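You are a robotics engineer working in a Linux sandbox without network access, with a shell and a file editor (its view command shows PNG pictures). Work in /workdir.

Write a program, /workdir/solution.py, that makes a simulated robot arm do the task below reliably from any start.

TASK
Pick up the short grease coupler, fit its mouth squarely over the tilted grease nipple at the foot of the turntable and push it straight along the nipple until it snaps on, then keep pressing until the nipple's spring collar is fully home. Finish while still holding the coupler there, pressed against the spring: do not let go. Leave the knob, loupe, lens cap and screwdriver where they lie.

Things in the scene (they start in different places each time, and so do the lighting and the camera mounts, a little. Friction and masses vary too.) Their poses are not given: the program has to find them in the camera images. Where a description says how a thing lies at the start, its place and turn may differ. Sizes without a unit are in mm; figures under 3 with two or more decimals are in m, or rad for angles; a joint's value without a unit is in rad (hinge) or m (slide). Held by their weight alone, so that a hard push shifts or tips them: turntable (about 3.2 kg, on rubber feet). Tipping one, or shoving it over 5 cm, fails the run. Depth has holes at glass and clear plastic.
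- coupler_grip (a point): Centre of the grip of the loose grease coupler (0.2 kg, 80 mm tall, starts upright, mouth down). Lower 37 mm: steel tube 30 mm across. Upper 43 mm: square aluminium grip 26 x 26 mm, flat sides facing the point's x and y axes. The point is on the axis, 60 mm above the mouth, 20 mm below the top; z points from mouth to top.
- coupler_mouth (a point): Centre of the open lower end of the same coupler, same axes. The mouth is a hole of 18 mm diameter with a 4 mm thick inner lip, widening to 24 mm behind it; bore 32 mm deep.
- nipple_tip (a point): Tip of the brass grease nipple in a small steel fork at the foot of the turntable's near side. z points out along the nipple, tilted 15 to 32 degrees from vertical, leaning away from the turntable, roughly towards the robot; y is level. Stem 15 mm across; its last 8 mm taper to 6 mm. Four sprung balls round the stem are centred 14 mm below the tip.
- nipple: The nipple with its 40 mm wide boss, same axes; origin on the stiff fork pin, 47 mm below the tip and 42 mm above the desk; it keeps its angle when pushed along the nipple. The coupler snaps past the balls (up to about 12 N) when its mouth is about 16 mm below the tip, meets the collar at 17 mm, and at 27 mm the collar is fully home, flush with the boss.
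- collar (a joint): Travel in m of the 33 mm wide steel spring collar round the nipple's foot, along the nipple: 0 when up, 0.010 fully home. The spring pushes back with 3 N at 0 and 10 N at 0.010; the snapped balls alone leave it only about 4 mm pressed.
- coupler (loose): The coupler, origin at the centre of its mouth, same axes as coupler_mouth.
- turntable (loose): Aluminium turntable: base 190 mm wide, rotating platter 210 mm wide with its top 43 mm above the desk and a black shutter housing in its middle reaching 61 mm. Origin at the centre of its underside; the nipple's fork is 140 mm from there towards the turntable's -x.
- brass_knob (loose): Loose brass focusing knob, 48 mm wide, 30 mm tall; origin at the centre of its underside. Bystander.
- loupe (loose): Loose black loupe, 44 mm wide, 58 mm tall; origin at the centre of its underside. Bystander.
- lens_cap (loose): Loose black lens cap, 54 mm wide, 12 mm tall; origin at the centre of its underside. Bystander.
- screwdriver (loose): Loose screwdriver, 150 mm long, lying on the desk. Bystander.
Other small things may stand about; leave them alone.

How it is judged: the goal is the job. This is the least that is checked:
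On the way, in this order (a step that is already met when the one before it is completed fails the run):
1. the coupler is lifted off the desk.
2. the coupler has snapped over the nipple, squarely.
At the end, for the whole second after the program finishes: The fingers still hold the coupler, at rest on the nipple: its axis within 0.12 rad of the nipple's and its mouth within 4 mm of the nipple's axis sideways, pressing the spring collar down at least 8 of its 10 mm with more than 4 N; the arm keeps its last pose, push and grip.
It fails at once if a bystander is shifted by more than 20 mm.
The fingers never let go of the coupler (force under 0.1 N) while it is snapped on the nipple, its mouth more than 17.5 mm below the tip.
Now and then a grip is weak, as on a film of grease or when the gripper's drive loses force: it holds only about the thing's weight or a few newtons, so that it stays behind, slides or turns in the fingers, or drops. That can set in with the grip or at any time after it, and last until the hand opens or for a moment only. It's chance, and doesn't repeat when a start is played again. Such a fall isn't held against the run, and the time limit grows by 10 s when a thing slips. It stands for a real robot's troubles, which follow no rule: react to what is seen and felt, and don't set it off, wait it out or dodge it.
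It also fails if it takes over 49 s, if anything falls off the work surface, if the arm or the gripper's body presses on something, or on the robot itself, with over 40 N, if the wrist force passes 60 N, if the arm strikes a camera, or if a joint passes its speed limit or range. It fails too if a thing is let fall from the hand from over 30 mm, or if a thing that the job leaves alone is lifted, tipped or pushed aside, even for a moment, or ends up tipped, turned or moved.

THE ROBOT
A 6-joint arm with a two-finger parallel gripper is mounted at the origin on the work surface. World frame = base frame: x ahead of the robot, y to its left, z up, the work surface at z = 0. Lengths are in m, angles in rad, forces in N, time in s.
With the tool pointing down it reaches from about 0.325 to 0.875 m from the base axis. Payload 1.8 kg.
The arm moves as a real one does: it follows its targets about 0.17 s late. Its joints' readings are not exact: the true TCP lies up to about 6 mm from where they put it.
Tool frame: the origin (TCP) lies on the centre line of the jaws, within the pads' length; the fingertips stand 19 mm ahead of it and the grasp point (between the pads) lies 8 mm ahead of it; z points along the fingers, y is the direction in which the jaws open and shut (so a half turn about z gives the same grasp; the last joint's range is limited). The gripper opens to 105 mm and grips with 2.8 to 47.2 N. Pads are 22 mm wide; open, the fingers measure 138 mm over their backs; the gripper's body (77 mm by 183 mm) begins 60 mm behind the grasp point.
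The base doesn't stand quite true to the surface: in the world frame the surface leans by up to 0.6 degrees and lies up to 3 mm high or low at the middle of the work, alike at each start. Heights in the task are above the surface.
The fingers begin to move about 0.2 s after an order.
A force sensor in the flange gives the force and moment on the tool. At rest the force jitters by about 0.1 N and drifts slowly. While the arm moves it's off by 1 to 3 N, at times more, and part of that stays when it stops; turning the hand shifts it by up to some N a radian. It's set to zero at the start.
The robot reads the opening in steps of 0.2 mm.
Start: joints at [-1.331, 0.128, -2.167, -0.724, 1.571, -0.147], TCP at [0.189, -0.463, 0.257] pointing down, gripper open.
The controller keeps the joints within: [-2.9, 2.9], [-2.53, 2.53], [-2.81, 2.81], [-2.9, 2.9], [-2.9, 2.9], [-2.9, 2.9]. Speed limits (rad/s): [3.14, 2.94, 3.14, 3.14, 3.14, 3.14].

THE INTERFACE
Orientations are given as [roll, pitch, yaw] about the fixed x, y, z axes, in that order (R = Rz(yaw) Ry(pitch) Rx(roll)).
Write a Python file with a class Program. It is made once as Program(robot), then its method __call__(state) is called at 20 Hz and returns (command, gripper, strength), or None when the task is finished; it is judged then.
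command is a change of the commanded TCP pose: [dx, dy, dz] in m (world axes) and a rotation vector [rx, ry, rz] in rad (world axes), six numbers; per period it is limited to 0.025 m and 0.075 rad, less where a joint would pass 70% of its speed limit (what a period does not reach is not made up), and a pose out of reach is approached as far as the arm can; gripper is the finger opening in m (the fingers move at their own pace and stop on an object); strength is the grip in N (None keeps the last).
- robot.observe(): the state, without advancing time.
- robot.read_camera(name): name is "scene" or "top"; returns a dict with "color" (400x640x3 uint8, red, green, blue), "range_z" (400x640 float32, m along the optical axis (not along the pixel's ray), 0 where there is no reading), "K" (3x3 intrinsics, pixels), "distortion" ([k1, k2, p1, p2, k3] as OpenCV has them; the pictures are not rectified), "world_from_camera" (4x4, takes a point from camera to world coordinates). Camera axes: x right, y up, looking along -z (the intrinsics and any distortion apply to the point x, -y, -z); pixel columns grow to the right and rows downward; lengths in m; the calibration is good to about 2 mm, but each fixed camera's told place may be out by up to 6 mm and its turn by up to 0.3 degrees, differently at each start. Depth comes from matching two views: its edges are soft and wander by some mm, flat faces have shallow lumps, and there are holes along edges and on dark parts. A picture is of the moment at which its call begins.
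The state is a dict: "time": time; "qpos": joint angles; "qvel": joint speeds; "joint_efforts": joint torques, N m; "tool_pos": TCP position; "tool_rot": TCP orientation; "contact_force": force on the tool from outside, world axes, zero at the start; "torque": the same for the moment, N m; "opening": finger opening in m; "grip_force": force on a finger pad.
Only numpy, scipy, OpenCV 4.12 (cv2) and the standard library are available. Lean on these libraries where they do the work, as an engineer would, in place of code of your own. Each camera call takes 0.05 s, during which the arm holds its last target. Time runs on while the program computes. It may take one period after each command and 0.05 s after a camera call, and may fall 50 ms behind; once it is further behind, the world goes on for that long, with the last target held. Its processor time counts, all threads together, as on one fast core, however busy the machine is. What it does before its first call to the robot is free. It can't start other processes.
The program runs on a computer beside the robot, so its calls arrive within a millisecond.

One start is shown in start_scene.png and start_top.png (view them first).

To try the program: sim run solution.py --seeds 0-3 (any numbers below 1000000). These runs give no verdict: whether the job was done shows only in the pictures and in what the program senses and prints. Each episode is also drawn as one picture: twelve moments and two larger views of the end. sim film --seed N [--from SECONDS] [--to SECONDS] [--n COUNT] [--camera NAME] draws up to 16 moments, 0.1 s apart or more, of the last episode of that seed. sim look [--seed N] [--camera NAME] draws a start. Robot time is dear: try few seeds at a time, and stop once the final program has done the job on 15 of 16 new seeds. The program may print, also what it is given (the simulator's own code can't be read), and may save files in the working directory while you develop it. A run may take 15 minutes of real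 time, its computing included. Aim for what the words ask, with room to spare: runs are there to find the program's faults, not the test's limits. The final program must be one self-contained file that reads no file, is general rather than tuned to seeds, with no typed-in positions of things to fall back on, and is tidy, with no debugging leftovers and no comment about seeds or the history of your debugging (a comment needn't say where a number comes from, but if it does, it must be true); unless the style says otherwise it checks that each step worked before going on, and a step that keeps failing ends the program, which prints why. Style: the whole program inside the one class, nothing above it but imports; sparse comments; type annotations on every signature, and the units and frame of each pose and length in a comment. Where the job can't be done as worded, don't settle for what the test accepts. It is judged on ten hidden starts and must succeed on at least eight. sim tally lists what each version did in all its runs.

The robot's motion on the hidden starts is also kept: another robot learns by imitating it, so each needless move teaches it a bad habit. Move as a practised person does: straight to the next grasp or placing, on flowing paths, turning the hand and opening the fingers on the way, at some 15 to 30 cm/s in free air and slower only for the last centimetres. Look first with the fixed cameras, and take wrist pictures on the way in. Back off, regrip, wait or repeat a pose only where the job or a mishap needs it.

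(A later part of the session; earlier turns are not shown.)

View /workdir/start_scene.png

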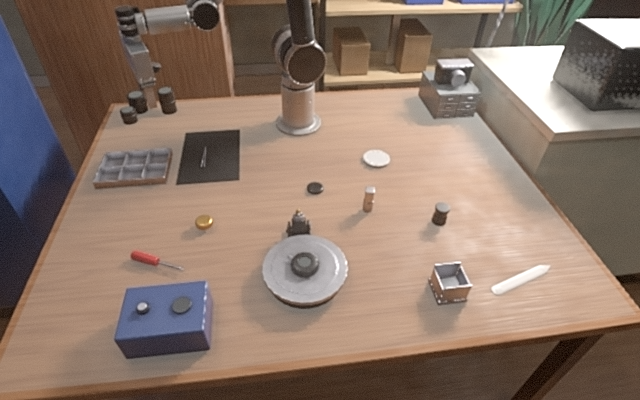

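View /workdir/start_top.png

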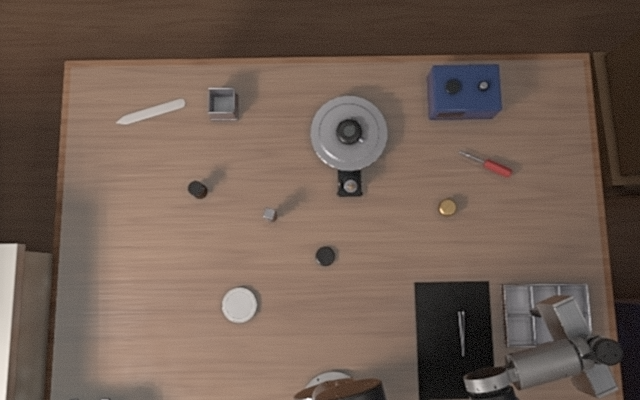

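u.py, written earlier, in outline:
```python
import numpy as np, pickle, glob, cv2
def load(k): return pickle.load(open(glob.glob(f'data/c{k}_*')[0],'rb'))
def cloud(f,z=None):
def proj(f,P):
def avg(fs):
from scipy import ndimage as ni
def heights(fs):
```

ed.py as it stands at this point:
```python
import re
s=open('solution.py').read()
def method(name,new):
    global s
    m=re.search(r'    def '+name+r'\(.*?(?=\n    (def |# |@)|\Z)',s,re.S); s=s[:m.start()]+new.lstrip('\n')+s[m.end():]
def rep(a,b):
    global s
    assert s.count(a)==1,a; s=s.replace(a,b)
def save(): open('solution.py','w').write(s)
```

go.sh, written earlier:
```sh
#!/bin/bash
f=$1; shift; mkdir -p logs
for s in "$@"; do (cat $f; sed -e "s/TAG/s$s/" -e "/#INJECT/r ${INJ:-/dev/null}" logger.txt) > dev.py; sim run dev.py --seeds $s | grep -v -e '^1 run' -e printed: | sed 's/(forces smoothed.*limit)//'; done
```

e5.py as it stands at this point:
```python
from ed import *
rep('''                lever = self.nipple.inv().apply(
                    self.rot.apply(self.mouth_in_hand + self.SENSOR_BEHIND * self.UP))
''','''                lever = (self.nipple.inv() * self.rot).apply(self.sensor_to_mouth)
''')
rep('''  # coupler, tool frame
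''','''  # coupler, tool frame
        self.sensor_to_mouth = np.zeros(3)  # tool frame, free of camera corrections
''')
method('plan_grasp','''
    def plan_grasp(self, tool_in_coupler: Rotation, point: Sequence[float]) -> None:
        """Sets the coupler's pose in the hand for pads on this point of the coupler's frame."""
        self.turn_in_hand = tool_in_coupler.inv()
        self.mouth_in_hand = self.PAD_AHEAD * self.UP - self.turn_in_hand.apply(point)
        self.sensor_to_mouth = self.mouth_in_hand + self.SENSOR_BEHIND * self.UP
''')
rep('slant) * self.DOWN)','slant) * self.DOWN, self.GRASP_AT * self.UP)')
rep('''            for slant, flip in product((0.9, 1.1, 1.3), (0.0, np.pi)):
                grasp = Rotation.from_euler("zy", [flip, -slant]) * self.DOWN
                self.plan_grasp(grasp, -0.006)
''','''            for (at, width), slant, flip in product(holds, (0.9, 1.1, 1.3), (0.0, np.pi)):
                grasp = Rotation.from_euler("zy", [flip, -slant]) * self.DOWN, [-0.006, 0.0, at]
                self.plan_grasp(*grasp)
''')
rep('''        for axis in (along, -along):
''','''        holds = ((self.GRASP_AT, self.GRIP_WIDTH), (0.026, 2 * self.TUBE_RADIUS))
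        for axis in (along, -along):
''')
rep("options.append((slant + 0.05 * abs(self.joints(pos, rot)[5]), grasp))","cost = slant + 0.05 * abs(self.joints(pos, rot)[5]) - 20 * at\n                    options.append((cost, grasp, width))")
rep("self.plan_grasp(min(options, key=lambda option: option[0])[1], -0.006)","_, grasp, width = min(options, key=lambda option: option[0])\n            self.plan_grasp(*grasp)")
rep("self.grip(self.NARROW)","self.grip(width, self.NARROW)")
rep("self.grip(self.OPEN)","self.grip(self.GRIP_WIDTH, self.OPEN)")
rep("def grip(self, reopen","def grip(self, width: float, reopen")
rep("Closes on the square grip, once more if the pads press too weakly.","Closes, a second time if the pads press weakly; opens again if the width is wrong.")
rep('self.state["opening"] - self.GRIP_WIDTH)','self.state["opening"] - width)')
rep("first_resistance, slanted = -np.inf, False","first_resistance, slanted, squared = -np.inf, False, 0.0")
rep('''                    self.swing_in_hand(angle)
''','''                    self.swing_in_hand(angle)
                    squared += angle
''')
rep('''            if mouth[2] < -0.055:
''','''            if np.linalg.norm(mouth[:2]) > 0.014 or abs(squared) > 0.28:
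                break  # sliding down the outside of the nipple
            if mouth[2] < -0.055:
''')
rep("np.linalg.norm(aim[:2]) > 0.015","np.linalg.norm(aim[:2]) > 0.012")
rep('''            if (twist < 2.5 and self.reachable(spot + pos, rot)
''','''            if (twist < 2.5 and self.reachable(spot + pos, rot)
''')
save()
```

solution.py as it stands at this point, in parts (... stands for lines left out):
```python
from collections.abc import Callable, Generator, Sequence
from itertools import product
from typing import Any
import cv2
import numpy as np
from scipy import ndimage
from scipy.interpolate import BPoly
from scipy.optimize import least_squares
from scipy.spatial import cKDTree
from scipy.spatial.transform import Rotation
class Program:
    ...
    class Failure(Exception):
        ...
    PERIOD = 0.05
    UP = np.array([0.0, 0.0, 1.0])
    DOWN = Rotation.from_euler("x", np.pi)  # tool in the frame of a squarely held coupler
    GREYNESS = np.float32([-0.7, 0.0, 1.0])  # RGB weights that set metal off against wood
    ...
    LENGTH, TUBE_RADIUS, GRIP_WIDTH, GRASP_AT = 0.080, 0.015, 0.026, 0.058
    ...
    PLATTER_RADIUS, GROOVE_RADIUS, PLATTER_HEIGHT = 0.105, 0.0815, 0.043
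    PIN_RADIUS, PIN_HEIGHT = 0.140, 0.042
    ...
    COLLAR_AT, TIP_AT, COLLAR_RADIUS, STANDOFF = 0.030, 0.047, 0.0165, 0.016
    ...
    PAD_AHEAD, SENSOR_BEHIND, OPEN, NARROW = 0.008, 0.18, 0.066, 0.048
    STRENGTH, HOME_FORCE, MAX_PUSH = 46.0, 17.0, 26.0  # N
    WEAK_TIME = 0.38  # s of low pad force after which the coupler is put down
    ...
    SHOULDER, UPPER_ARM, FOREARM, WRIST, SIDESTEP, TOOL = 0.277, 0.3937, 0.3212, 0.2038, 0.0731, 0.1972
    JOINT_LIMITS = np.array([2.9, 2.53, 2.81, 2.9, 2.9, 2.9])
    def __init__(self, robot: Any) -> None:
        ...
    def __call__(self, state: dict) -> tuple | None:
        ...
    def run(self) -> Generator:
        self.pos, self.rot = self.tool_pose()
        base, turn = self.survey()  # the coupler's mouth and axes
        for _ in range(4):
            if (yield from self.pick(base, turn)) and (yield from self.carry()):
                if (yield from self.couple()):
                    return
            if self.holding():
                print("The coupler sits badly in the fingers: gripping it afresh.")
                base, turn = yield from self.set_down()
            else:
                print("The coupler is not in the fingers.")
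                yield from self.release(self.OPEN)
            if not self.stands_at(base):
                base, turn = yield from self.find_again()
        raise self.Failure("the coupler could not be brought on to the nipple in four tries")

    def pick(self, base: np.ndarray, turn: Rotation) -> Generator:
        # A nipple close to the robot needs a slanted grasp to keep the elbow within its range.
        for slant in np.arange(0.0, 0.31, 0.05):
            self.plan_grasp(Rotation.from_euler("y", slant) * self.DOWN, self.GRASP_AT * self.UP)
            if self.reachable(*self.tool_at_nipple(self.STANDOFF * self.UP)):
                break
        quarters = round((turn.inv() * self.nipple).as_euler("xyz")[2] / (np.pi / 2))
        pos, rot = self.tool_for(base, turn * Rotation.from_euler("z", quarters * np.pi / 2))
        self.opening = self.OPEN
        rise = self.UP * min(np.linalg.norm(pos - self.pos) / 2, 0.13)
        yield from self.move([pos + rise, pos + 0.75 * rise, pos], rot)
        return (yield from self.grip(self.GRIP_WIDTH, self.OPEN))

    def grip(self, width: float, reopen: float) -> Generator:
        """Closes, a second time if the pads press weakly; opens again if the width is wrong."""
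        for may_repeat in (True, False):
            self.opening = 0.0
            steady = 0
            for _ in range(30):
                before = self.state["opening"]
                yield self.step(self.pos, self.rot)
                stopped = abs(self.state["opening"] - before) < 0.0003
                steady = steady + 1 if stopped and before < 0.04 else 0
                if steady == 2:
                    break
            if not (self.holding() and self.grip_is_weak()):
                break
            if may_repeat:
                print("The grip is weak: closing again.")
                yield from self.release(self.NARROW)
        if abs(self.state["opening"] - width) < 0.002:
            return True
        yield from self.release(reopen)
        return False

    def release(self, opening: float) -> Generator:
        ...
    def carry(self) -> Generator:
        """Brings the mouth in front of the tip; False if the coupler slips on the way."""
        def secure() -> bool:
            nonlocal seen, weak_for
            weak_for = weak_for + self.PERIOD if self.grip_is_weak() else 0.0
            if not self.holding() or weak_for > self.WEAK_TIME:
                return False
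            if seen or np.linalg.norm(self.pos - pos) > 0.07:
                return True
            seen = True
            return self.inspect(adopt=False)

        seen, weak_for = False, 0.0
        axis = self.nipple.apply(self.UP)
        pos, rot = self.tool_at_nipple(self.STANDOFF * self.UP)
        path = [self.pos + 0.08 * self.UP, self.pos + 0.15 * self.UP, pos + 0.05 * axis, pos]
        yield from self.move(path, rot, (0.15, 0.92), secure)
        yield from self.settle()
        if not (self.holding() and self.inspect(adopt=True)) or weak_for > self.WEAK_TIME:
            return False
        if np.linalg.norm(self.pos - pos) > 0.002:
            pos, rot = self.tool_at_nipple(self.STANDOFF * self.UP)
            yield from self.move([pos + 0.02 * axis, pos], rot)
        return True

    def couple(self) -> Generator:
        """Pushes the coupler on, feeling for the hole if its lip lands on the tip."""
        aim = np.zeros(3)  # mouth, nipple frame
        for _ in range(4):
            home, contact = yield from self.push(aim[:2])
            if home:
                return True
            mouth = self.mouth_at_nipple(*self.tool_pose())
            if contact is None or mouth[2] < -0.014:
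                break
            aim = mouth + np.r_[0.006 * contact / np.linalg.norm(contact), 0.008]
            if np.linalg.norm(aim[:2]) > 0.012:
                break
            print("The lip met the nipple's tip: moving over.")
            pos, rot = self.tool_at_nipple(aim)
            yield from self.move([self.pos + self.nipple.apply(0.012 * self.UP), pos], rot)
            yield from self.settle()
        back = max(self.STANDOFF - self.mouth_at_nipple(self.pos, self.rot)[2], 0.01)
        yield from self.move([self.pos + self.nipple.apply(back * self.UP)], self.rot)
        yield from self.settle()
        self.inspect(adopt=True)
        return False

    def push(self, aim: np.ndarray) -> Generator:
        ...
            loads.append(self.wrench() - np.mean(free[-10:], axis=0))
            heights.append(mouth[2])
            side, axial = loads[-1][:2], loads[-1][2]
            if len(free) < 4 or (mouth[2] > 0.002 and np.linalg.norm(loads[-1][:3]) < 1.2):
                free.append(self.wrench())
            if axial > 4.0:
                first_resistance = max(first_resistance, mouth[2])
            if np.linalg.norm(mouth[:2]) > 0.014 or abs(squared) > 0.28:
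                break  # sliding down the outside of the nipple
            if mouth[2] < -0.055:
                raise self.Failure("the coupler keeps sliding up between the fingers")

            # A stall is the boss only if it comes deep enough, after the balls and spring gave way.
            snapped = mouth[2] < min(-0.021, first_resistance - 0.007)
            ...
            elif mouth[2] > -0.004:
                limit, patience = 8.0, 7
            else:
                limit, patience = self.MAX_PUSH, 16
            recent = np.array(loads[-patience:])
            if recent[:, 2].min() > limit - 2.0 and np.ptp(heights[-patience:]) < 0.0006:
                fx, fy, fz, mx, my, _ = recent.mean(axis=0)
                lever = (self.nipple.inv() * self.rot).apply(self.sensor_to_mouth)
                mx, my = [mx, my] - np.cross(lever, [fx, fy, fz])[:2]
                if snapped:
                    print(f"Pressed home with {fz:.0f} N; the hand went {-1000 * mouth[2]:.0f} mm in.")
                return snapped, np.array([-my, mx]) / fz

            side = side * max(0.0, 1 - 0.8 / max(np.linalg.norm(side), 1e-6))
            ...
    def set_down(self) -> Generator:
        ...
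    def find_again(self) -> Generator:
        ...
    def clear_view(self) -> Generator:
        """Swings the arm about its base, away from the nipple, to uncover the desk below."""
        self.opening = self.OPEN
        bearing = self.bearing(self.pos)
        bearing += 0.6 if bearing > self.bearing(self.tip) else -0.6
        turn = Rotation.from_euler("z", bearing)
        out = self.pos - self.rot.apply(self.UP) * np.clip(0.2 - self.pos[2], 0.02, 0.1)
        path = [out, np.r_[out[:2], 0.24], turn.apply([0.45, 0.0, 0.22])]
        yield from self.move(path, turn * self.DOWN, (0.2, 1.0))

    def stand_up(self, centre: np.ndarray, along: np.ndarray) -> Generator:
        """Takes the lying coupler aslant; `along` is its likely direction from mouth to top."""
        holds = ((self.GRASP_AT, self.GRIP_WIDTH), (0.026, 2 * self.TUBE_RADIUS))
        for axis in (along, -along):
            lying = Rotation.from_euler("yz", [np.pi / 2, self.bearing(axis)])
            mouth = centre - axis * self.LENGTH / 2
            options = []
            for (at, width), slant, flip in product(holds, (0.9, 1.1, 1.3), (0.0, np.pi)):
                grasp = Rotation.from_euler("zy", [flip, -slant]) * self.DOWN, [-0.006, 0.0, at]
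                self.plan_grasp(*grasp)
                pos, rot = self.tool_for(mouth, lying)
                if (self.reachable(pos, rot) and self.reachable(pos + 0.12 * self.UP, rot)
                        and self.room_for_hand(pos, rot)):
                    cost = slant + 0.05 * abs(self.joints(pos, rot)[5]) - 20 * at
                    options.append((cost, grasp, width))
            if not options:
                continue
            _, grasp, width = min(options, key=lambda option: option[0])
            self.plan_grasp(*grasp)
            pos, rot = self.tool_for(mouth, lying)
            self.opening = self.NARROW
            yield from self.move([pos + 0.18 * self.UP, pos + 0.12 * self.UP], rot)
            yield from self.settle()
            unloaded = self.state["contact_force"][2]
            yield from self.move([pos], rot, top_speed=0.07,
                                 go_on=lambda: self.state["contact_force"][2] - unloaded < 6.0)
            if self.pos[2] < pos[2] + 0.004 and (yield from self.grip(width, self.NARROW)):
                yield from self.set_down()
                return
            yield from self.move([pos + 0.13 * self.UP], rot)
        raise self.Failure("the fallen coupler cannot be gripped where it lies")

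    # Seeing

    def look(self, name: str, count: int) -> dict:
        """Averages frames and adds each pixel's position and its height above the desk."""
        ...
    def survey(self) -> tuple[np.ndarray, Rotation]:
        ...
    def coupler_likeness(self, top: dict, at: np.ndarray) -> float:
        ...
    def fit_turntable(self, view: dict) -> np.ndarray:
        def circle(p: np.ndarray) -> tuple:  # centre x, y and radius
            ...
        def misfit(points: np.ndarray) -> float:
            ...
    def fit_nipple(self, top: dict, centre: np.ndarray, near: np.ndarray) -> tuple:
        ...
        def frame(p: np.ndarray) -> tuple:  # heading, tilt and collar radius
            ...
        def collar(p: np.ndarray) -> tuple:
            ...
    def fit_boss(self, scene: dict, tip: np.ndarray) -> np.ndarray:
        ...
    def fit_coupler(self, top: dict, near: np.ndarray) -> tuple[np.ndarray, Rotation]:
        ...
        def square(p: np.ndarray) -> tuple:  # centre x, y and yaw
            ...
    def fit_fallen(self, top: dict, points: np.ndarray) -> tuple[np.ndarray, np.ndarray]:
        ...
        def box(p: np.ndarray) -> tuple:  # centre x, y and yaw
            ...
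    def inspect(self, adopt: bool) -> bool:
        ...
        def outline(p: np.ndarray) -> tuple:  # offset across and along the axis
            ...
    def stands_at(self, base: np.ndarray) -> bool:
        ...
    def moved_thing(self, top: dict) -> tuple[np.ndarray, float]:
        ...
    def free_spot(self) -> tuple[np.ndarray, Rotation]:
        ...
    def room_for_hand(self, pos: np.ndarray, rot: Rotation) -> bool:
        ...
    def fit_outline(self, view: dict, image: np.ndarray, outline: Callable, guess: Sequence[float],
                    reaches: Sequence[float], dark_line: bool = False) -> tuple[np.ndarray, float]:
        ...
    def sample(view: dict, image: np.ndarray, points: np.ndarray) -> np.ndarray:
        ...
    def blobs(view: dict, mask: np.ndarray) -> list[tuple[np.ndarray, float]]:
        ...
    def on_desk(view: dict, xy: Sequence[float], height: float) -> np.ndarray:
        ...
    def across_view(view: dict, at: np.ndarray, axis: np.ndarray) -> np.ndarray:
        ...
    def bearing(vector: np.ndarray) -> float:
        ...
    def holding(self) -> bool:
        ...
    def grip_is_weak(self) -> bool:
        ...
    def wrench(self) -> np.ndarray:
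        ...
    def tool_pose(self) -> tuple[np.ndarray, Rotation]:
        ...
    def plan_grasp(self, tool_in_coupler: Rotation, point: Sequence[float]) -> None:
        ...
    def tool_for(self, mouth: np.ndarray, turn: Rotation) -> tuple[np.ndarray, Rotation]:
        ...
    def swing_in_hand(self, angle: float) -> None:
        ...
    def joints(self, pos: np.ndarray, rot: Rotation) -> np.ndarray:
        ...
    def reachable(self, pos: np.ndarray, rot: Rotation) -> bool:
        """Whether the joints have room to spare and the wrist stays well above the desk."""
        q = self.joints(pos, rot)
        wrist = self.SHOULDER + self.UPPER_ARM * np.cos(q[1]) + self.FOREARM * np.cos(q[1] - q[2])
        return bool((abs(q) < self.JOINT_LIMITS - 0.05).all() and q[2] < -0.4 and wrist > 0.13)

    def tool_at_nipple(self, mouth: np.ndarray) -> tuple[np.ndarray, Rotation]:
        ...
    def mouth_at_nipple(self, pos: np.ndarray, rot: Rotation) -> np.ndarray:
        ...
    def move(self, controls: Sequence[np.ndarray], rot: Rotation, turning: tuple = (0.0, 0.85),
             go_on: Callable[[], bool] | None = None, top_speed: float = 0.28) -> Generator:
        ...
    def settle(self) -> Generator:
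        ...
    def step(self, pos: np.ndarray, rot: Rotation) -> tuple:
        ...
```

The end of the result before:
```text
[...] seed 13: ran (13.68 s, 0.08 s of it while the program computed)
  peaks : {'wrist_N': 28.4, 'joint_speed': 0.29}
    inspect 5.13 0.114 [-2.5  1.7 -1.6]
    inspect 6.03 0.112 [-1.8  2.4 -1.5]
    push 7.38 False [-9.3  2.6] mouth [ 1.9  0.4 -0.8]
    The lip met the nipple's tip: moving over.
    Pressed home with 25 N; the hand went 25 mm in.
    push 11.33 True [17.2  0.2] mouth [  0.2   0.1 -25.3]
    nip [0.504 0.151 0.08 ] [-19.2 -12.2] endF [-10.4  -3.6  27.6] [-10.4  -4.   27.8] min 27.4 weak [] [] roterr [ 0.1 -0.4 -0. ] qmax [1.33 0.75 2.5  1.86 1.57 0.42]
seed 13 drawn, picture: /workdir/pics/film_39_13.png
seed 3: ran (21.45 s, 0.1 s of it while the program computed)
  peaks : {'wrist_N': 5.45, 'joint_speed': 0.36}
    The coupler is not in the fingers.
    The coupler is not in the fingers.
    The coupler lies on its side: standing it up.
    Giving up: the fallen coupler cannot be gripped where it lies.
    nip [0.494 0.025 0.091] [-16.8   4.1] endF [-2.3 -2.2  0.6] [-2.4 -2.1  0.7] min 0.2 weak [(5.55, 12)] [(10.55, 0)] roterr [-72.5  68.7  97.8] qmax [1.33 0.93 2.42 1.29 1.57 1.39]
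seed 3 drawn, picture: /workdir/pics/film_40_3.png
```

```bash
cd /workdir; cat > g.py <<'E'
from u import *; from solution import *; import sys
class Fake:
    def __init__(s,d): s.d=d
    def read_camera(s,n): return s.d[n].pop(0)
r=[]
for k in (3,21):
    d=pickle.load(open(f'logs/s{k}.pkl','rb'))
    p=Program(Fake({c:[f for n,s,f in d['pics'] if n==c] for c in ('top','scene')})); p.survey()
    t=p.look('top',3); pts,h=p.moved_thing(t); c,a=p.fit_fallen(t,pts); print(c,a,h,p.shift)
    u,v=proj(t,c-p.shift)[0].round().astype(int); im=cv2.resize(t['color'][v-35:v+35,u-35:u+35,::-1],None,fx=10,fy=10,interpolation=2).clip(0,255).astype('u1')
    for sg,col in ((1,(0,0,255)),(-1,(255,0,0))): cv2.circle(im,tuple(map(int,(proj(t,c-p.shift+sg*a*.04)[0]-[u-35.5,v-35.5])*10)),6,col,-1)
    r.append(im)
    if k==3:
      for s,o in d['log'][100:150:2]+d['log'][290:370:3]: print(round(s['time'],2),s['tool_pos'],s['contact_force'].round(1),round(s['opening'],4),round(s['grip_force']))
cv2.imwrite('o.png',np.hstack(r))
E
python3 g.py
```

View /workdir/o.png

```text
[0.5492 0.2622 0.0167] [ 0.4044 -0.9146  0.    ] 0.02908792428326769 [-0.0005  0.0025 -0.0038]
5.35 [0.5433 0.4445 0.0679] [-0.9  0.3  2.7] 0.0257 46
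5.45 [0.5433 0.4444 0.0678] [-1.1  0.1  3.6] 0.0257 46
5.55 [0.5433 0.4444 0.0678] [-0.3  0.7  0.7] 0.0259 12
5.65 [0.5432 0.4444 0.0678] [-0.3  0.9  0.2] 0.0259 8
5.75 [0.5423 0.4438 0.0688] [-0.3  0.7 -1.8] 0.0259 8
5.85 [0.542  0.4436 0.08  ] [-1.3 -0.1 -2.5] 0.0259 8
5.95 [0.5432 0.4444 0.1025] [ 0.1  0.7 -0.1] 0.0137 0
6.05 [0.5416 0.44   0.1254] [-1.3  0.1  0.7] 0.0016 0
6.15 [0.5403 0.4315 0.1431] [-1.2 -0.3  0.1] 0.0004 0
6.25 [0.5392 0.4246 0.1507] [-1.3  0.1  0.8] 0.0004 0
6.35 [0.5379 0.4199 0.1489] [-0.9  1.1 -1. ] 0.0004 0
6.45 [0.5373 0.4174 0.1469] [-1.   0.2 -0. ] 0.0004 0
6.55 [0.5374 0.4163 0.1463] [-1.   0.5 -0.4] 0.0046 0
6.65 [0.5374 0.4157 0.1459] [-0.7  0.7  0. ] 0.0211 0
6.75 [0.5373 0.4153 0.1457] [-0.7  0.9  0. ] 0.04 0
6.85 [0.5373 0.4152 0.1456] [-1.1  0.6 -0.2] 0.0589 0
7.0 [0.5374 0.4151 0.1464] [-0.7  0.2  0. ] 0.0657 0
7.1 [0.5374 0.4152 0.1466] [-1.2  0.4 -0.2] 0.0659 0
7.2 [0.5374 0.4151 0.146 ] [-0.8  0.3  1.2] 0.0659 0
7.3 [0.5395 0.417  0.1394] [-1.  -0.4 -0.1] 0.0659 0
7.4 [0.5425 0.4247 0.1269] [-0.8  0.4 -0.4] 0.0659 0
7.5 [0.5429 0.4314 0.1099] [ 0.2  0.5 -0.2] 0.0659 0
7.6 [0.5431 0.4355 0.0949] [-1.1  0.1 -0.2] 0.0659 0
7.7 [0.5436 0.4385 0.0839] [-1.  -0.1 -0.5] 0.0659 0
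7.8 [0.5436 0.4408 0.0758] [-1.1 -0.8 -0.3] 0.0659 0
15.1 [0.538  0.2834 0.1518] [-2.2 -2.6  0.5] 0.048 0
15.25 [0.5394 0.283  0.15  ] [-2.3 -2.   0.4] 0.048 0
15.4 [0.5401 0.2831 0.1505] [-2.4 -2.2  0.3] 0.048 0
15.55 [0.5413 0.2836 0.1456] [-1.8 -2.2 -0. ] 0.048 0
15.7 [0.5421 0.284  0.1351] [-1.2 -2.5  0. ] 0.048 0
15.85 [0.5421 0.2839 0.1243] [-2.5 -2.1 -0.3] 0.048 0
16.0 [0.541  0.2832 0.1129] [-1.7 -2.5 -0.1] 0.048 0
16.15 [0.5405 0.2829 0.1022] [-2.1 -2.1  0.1] 0.048 0
16.3 [0.5403 0.2828 0.0915] [-1.9 -2.5  1. ] 0.048 0
16.45 [0.5398 0.2825 0.0806] [-2.3 -2.   0.4] 0.048 0
16.6 [0.539  0.282  0.0695] [-2.7 -1.7  0. ] 0.048 0
16.75 [0.5378 0.2813 0.0581] [-2.  -2.6  0.1] 0.048 0
16.9 [0.5381 0.2815 0.0479] [-2.2 -1.7  0.2] 0.048 0
17.05 [0.5395 0.2822 0.0388] [-1.9 -1.5  1.3] 0.048 0
17.2 [0.5392 0.2821 0.0309] [-1.8 -1.5  0.1] 0.048 0
17.35 [0.5398 0.2824 0.0298] [-1.9 -2.2  0.3] 0.048 0
17.5 [0.5401 0.2826 0.03  ] [-5.3 -3.2  1.4] 0.0281 46
17.65 [0.5401 0.2826 0.03  ] [-2.1 -2.2  0.3] 0.0281 46
17.8 [0.5401 0.2826 0.03  ] [-2.6 -2.1  0.5] 0.0281 46
17.95 [0.5401 0.2826 0.03  ] [-2.3 -1.9  0.2] 0.0452 0
18.1 [0.5401 0.2826 0.03  ] [-2.3 -2.1  0.1] 0.0478 0
18.25 [0.5404 0.2828 0.0334] [-1.9 -2.2 -1.3] 0.048 0
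18.4 [0.5427 0.2843 0.0559] [-2.7 -2.2 -0.6] 0.048 0
18.55 [0.5439 0.285  0.0874] [-1.2 -1.5 -0.4] 0.048 0
18.7 [0.5441 0.2851 0.1164] [-2.8 -1.2 -0.5] 0.048 0
18.85 [0.5426 0.2842 0.1367] [-2.6 -2.5  0.1] 0.048 0
19.0 [0.5403 0.2827 0.1493] [-2.1 -2.2  0.1] 0.048 0
[ 0.5403 -0.1423  0.0189] [0.7822 0.6231 0.    ] 0.028555716422614154 [-0.0039 -0.0023  0.0015]
```

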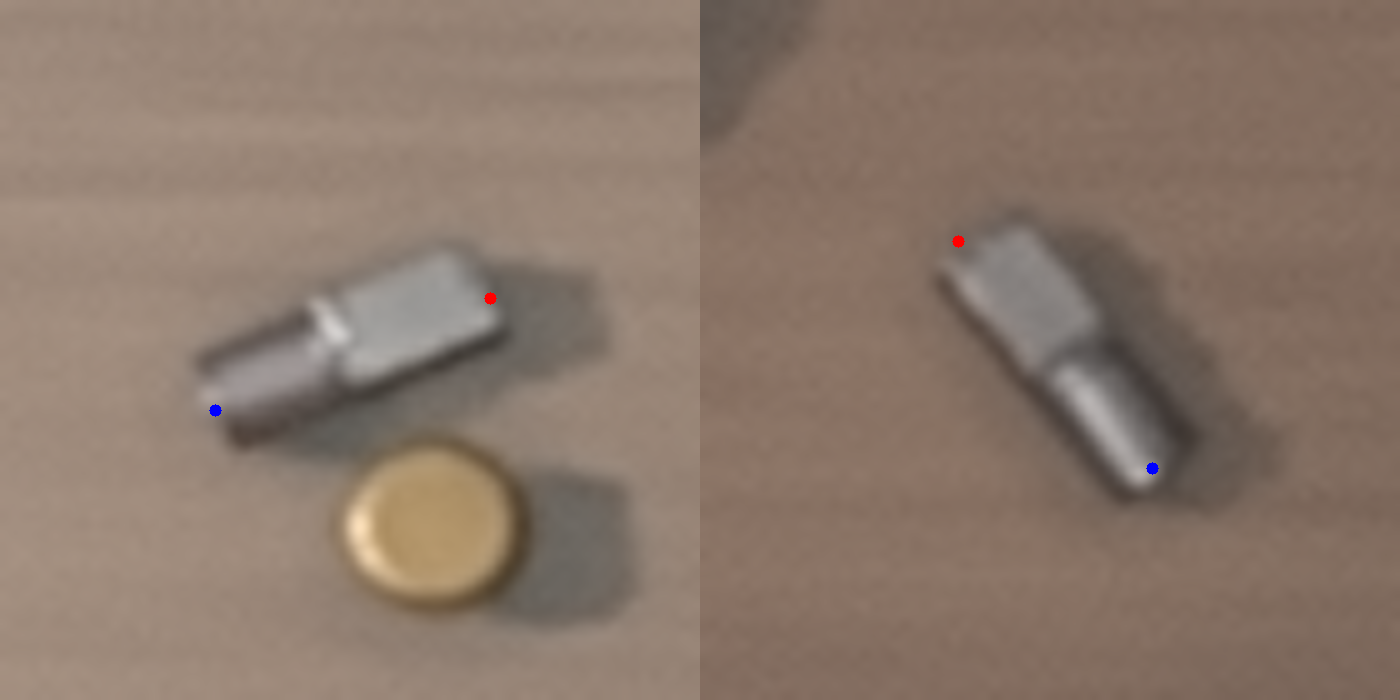

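```bash
cd /workdir; cat > e6.py <<'E'
from ed import *
import ed,re
method('stand_up','''
    def stand_up(self, centre: np.ndarray, along: np.ndarray) -> Generator:
        """Takes the lying coupler aslant; `along` is its likely direction from mouth to top."""
        point = [-0.006, 0.0, self.GRASP_AT]  # coupler frame; above the axis, to clear the desk
        for axis in (along, -along):
            lying = Rotation.from_euler("yz", [np.pi / 2, self.bearing(axis)])
            mouth = centre - axis * self.LENGTH / 2
            options = []
            for slant, flip in product((0.9, 1.1, 1.3, 1.5), (0.0, np.pi)):
                grasp = Rotation.from_euler("zy", [flip, -slant]) * self.DOWN
                self.plan_grasp(grasp, point)
                pos, rot = self.tool_for(mouth, lying)
                if (self.reachable(pos, rot) and self.reachable(pos + 0.12 * self.UP, rot)
                        and self.room_for_hand(pos, rot)):
                    options.append((slant + 0.05 * abs(self.joints(pos, rot)[5]), grasp))
            if not options:
                break
            self.plan_grasp(min(options, key=lambda option: option[0])[1], point)
            pos, rot = self.tool_for(mouth, lying)
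            self.opening = self.NARROW
            yield from self.move([pos + 0.18 * self.UP, pos + 0.12 * self.UP], rot)
            yield from self.settle()
            unloaded = self.state["contact_force"][2]
            yield from self.move([pos], rot, top_speed=0.07,
                                 go_on=lambda: self.state["contact_force"][2] - unloaded < 6.0)
            if self.pos[2] < pos[2] + 0.004 and (yield from self.grip(self.NARROW)):
                yield from self.set_down()
                return
            yield from self.move([pos + 0.13 * self.UP], rot)
        raise self.Failure("the fallen coupler cannot be gripped where it lies")
''')
rep("self.grip(self.GRIP_WIDTH, self.OPEN)","self.grip(self.OPEN)")
rep("def grip(self, width: float, reopen","def grip(self, reopen")
rep('self.state["opening"] - width) < 0.002','self.state["opening"] - self.GRIP_WIDTH) < 0.0015')
rep("and q[2] < -0.4 and wrist > 0.13)","\n                    and q[2] < -0.4 and q[4] > 0.3 and wrist > 0.13)")
rep(".all() \n",".all()\n")
rep("lever = (self.nipple.inv() * self.rot)","lever = (self.nipple.inv() * self.tool_pose()[1])")
rep('''            if np.linalg.norm(aim[:2]) > 0.012:
                break
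''','''            aim[:2] *= min(1.0, 0.012 / np.linalg.norm(aim[:2]))
''')
rep("if np.linalg.norm(mouth[:2]) > 0.014 or abs(squared) > 0.28:","if (mouth[2] < 0 and np.linalg.norm(mouth[:2]) > 0.016) or abs(squared) > 0.28:")
rep('''            if not self.holding() or weak_for > self.WEAK_TIME:
''','''            lifting_off = np.linalg.norm(self.pos - start) < 0.015
            if not self.holding() or weak_for > (self.PERIOD if lifting_off else self.WEAK_TIME):
''')
rep('''        seen, weak_for = False, 0.0
''','''        seen, weak_for = False, 0.0
        start, start_rot = self.pos, self.rot
''')
rep('''secure)
        yield from self.settle()
''','''secure)
        if np.linalg.norm(self.pos - start) < 0.035:
            yield from self.move([start], start_rot)
            yield from self.release(self.OPEN)
            return False
        yield from self.settle()
''')
rep('"The coupler is not in the fingers."','"The grip did not hold: picking the coupler up again."')
rep('''        bearing += 0.6 if bearing > self.bearing(self.tip) else -0.6
''','''        bearing += 0.6 if bearing > self.bearing(self.tip) else -0.6
''')
ed.s=re.sub(r'.*# DEV\n','',ed.s)
save()
E
python3 e6.py
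cat > weak0.txt <<'E'
    def tamper(s,o):
        if not hasattr(s,'_t') and s.state['opening']<.04: s._t=1; s._n=0
        if getattr(s,'_t',0)==1:
            s._n+=1
            if o[1]>.03: s._t=2
            elif s._n>3: return o[0],o[1],2.8
        return o
E
INJ=weak0.txt ./go.sh solution.py 23; INJ=drop2.txt ./go.sh solution.py 3; sim run solution.py --seeds 100-107 | sed 's/(forces smoothed.*limit)//' | grep -v printed:
```

```text
seed 23: ran (13.56 s, 0.16 s of it while the program computed)
  peaks : {'wrist_N': 24.21, 'joint_speed': 0.36}
    The grip is weak: closing again.
    Pressed home with 22 N; the hand went 27 mm in.
    push 11.21 True [ 8.  -2.5] mouth [ -0.   -0.1 -27.2]
    nip [0.511 0.19  0.088] [-24.9 -20.2] endF [-5.2 -3.8 24.8] [-5.3 -3.7 25. ] min 24.5 weak [(5.21, 0)] [(5.21, 0)] roterr [ 0.2 -0.5 -0.1] qmax [1.33 0.79 2.42 1.94 1.57 0.69]
seed 23 drawn, picture: /workdir/pics/film_41_23.png
seed 3: ran (12.27 s, 0.07 s of it while the program computed)
  peaks : {'wrist_N': 3.85, 'joint_speed': 0.36}
    The grip did not hold: picking the coupler up again.
    The coupler lies on its side: standing it up.
    Giving up: the fallen coupler cannot be gripped where it lies.
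    nip [0.494 0.025 0.091] [-16.8   4.1] endF [-2.2 -0.7  0.9] [-2.5 -0.8  0.5] min 0.1 weak [(6.32, 0)] [(7.47, 0)] roterr [  78.4   53.4 -113.5] qmax [1.33 0.89 2.42 1.29 1.57 1.19]
seed 3 drawn, picture: /workdir/pics/film_42_3.png
seed 100: ran (10.37 s, 0.12 s of it while the program computed)
  peaks : {'wrist_N': 22.91, 'joint_speed': 0.48}
    Pressed home with 20 N; the hand went 26 mm in.
seed 101: ran (10.38 s, 0.08 s of it while the program computed)
  peaks : {'wrist_N': 19.8, 'joint_speed': 0.37}
    Pressed home with 20 N; the hand went 25 mm in.
seed 102: ran (11.04 s, 0.09 s of it while the program computed)
  peaks : {'wrist_N': 23.69, 'joint_speed': 0.39}
    Pressed home with 22 N; the hand went 26 mm in.
seed 103: ran (11.84 s, 0.09 s of it while the program computed)
  peaks : {'wrist_N': 25.88, 'joint_speed': 0.28}
    Pressed home with 22 N; the hand went 25 mm in.
seed 104: ran (12.23 s, 0.08 s of it while the program computed)
  peaks : {'wrist_N': 22.79, 'joint_speed': 0.32}
    Pressed home with 21 N; the hand went 28 mm in.
seed 105: ran (12.34 s, 0.09 s of it while the program computed)
  peaks : {'wrist_N': 21.36, 'joint_speed': 0.43}
    Pressed home with 21 N; the hand went 26 mm in.
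seed 106: ran (14.3 s, 0.1 s of it while the program computed)
  peaks : {'wrist_N': 22.03, 'joint_speed': 0.45}
    The grip did not hold: picking the coupler up again.
    The grip did not hold: picking the coupler up again.
    Pressed home with 22 N; the hand went 27 mm in.
seed 107: ran (11.62 s, 0.07 s of it while the program computed)
  peaks : {'wrist_N': 21.63, 'joint_speed': 0.5}
    Pressed home with 21 N; the hand went 25 mm in.
seed 100 drawn, picture: /workdir/pics/film_50_100.png
seed 101 drawn, picture: /workdir/pics/film_50_101.png
seed 102 drawn, picture: /workdir/pics/film_50_102.png
seed 103 drawn, picture: /workdir/pics/film_50_103.png
seed 104 drawn, picture: /workdir/pics/film_50_104.png
seed 105 drawn, picture: /workdir/pics/film_50_105.png
seed 106 drawn, picture: /workdir/pics/film_50_106.png
seed 107 drawn, picture: /workdir/pics/film_50_107.png
8 run
```

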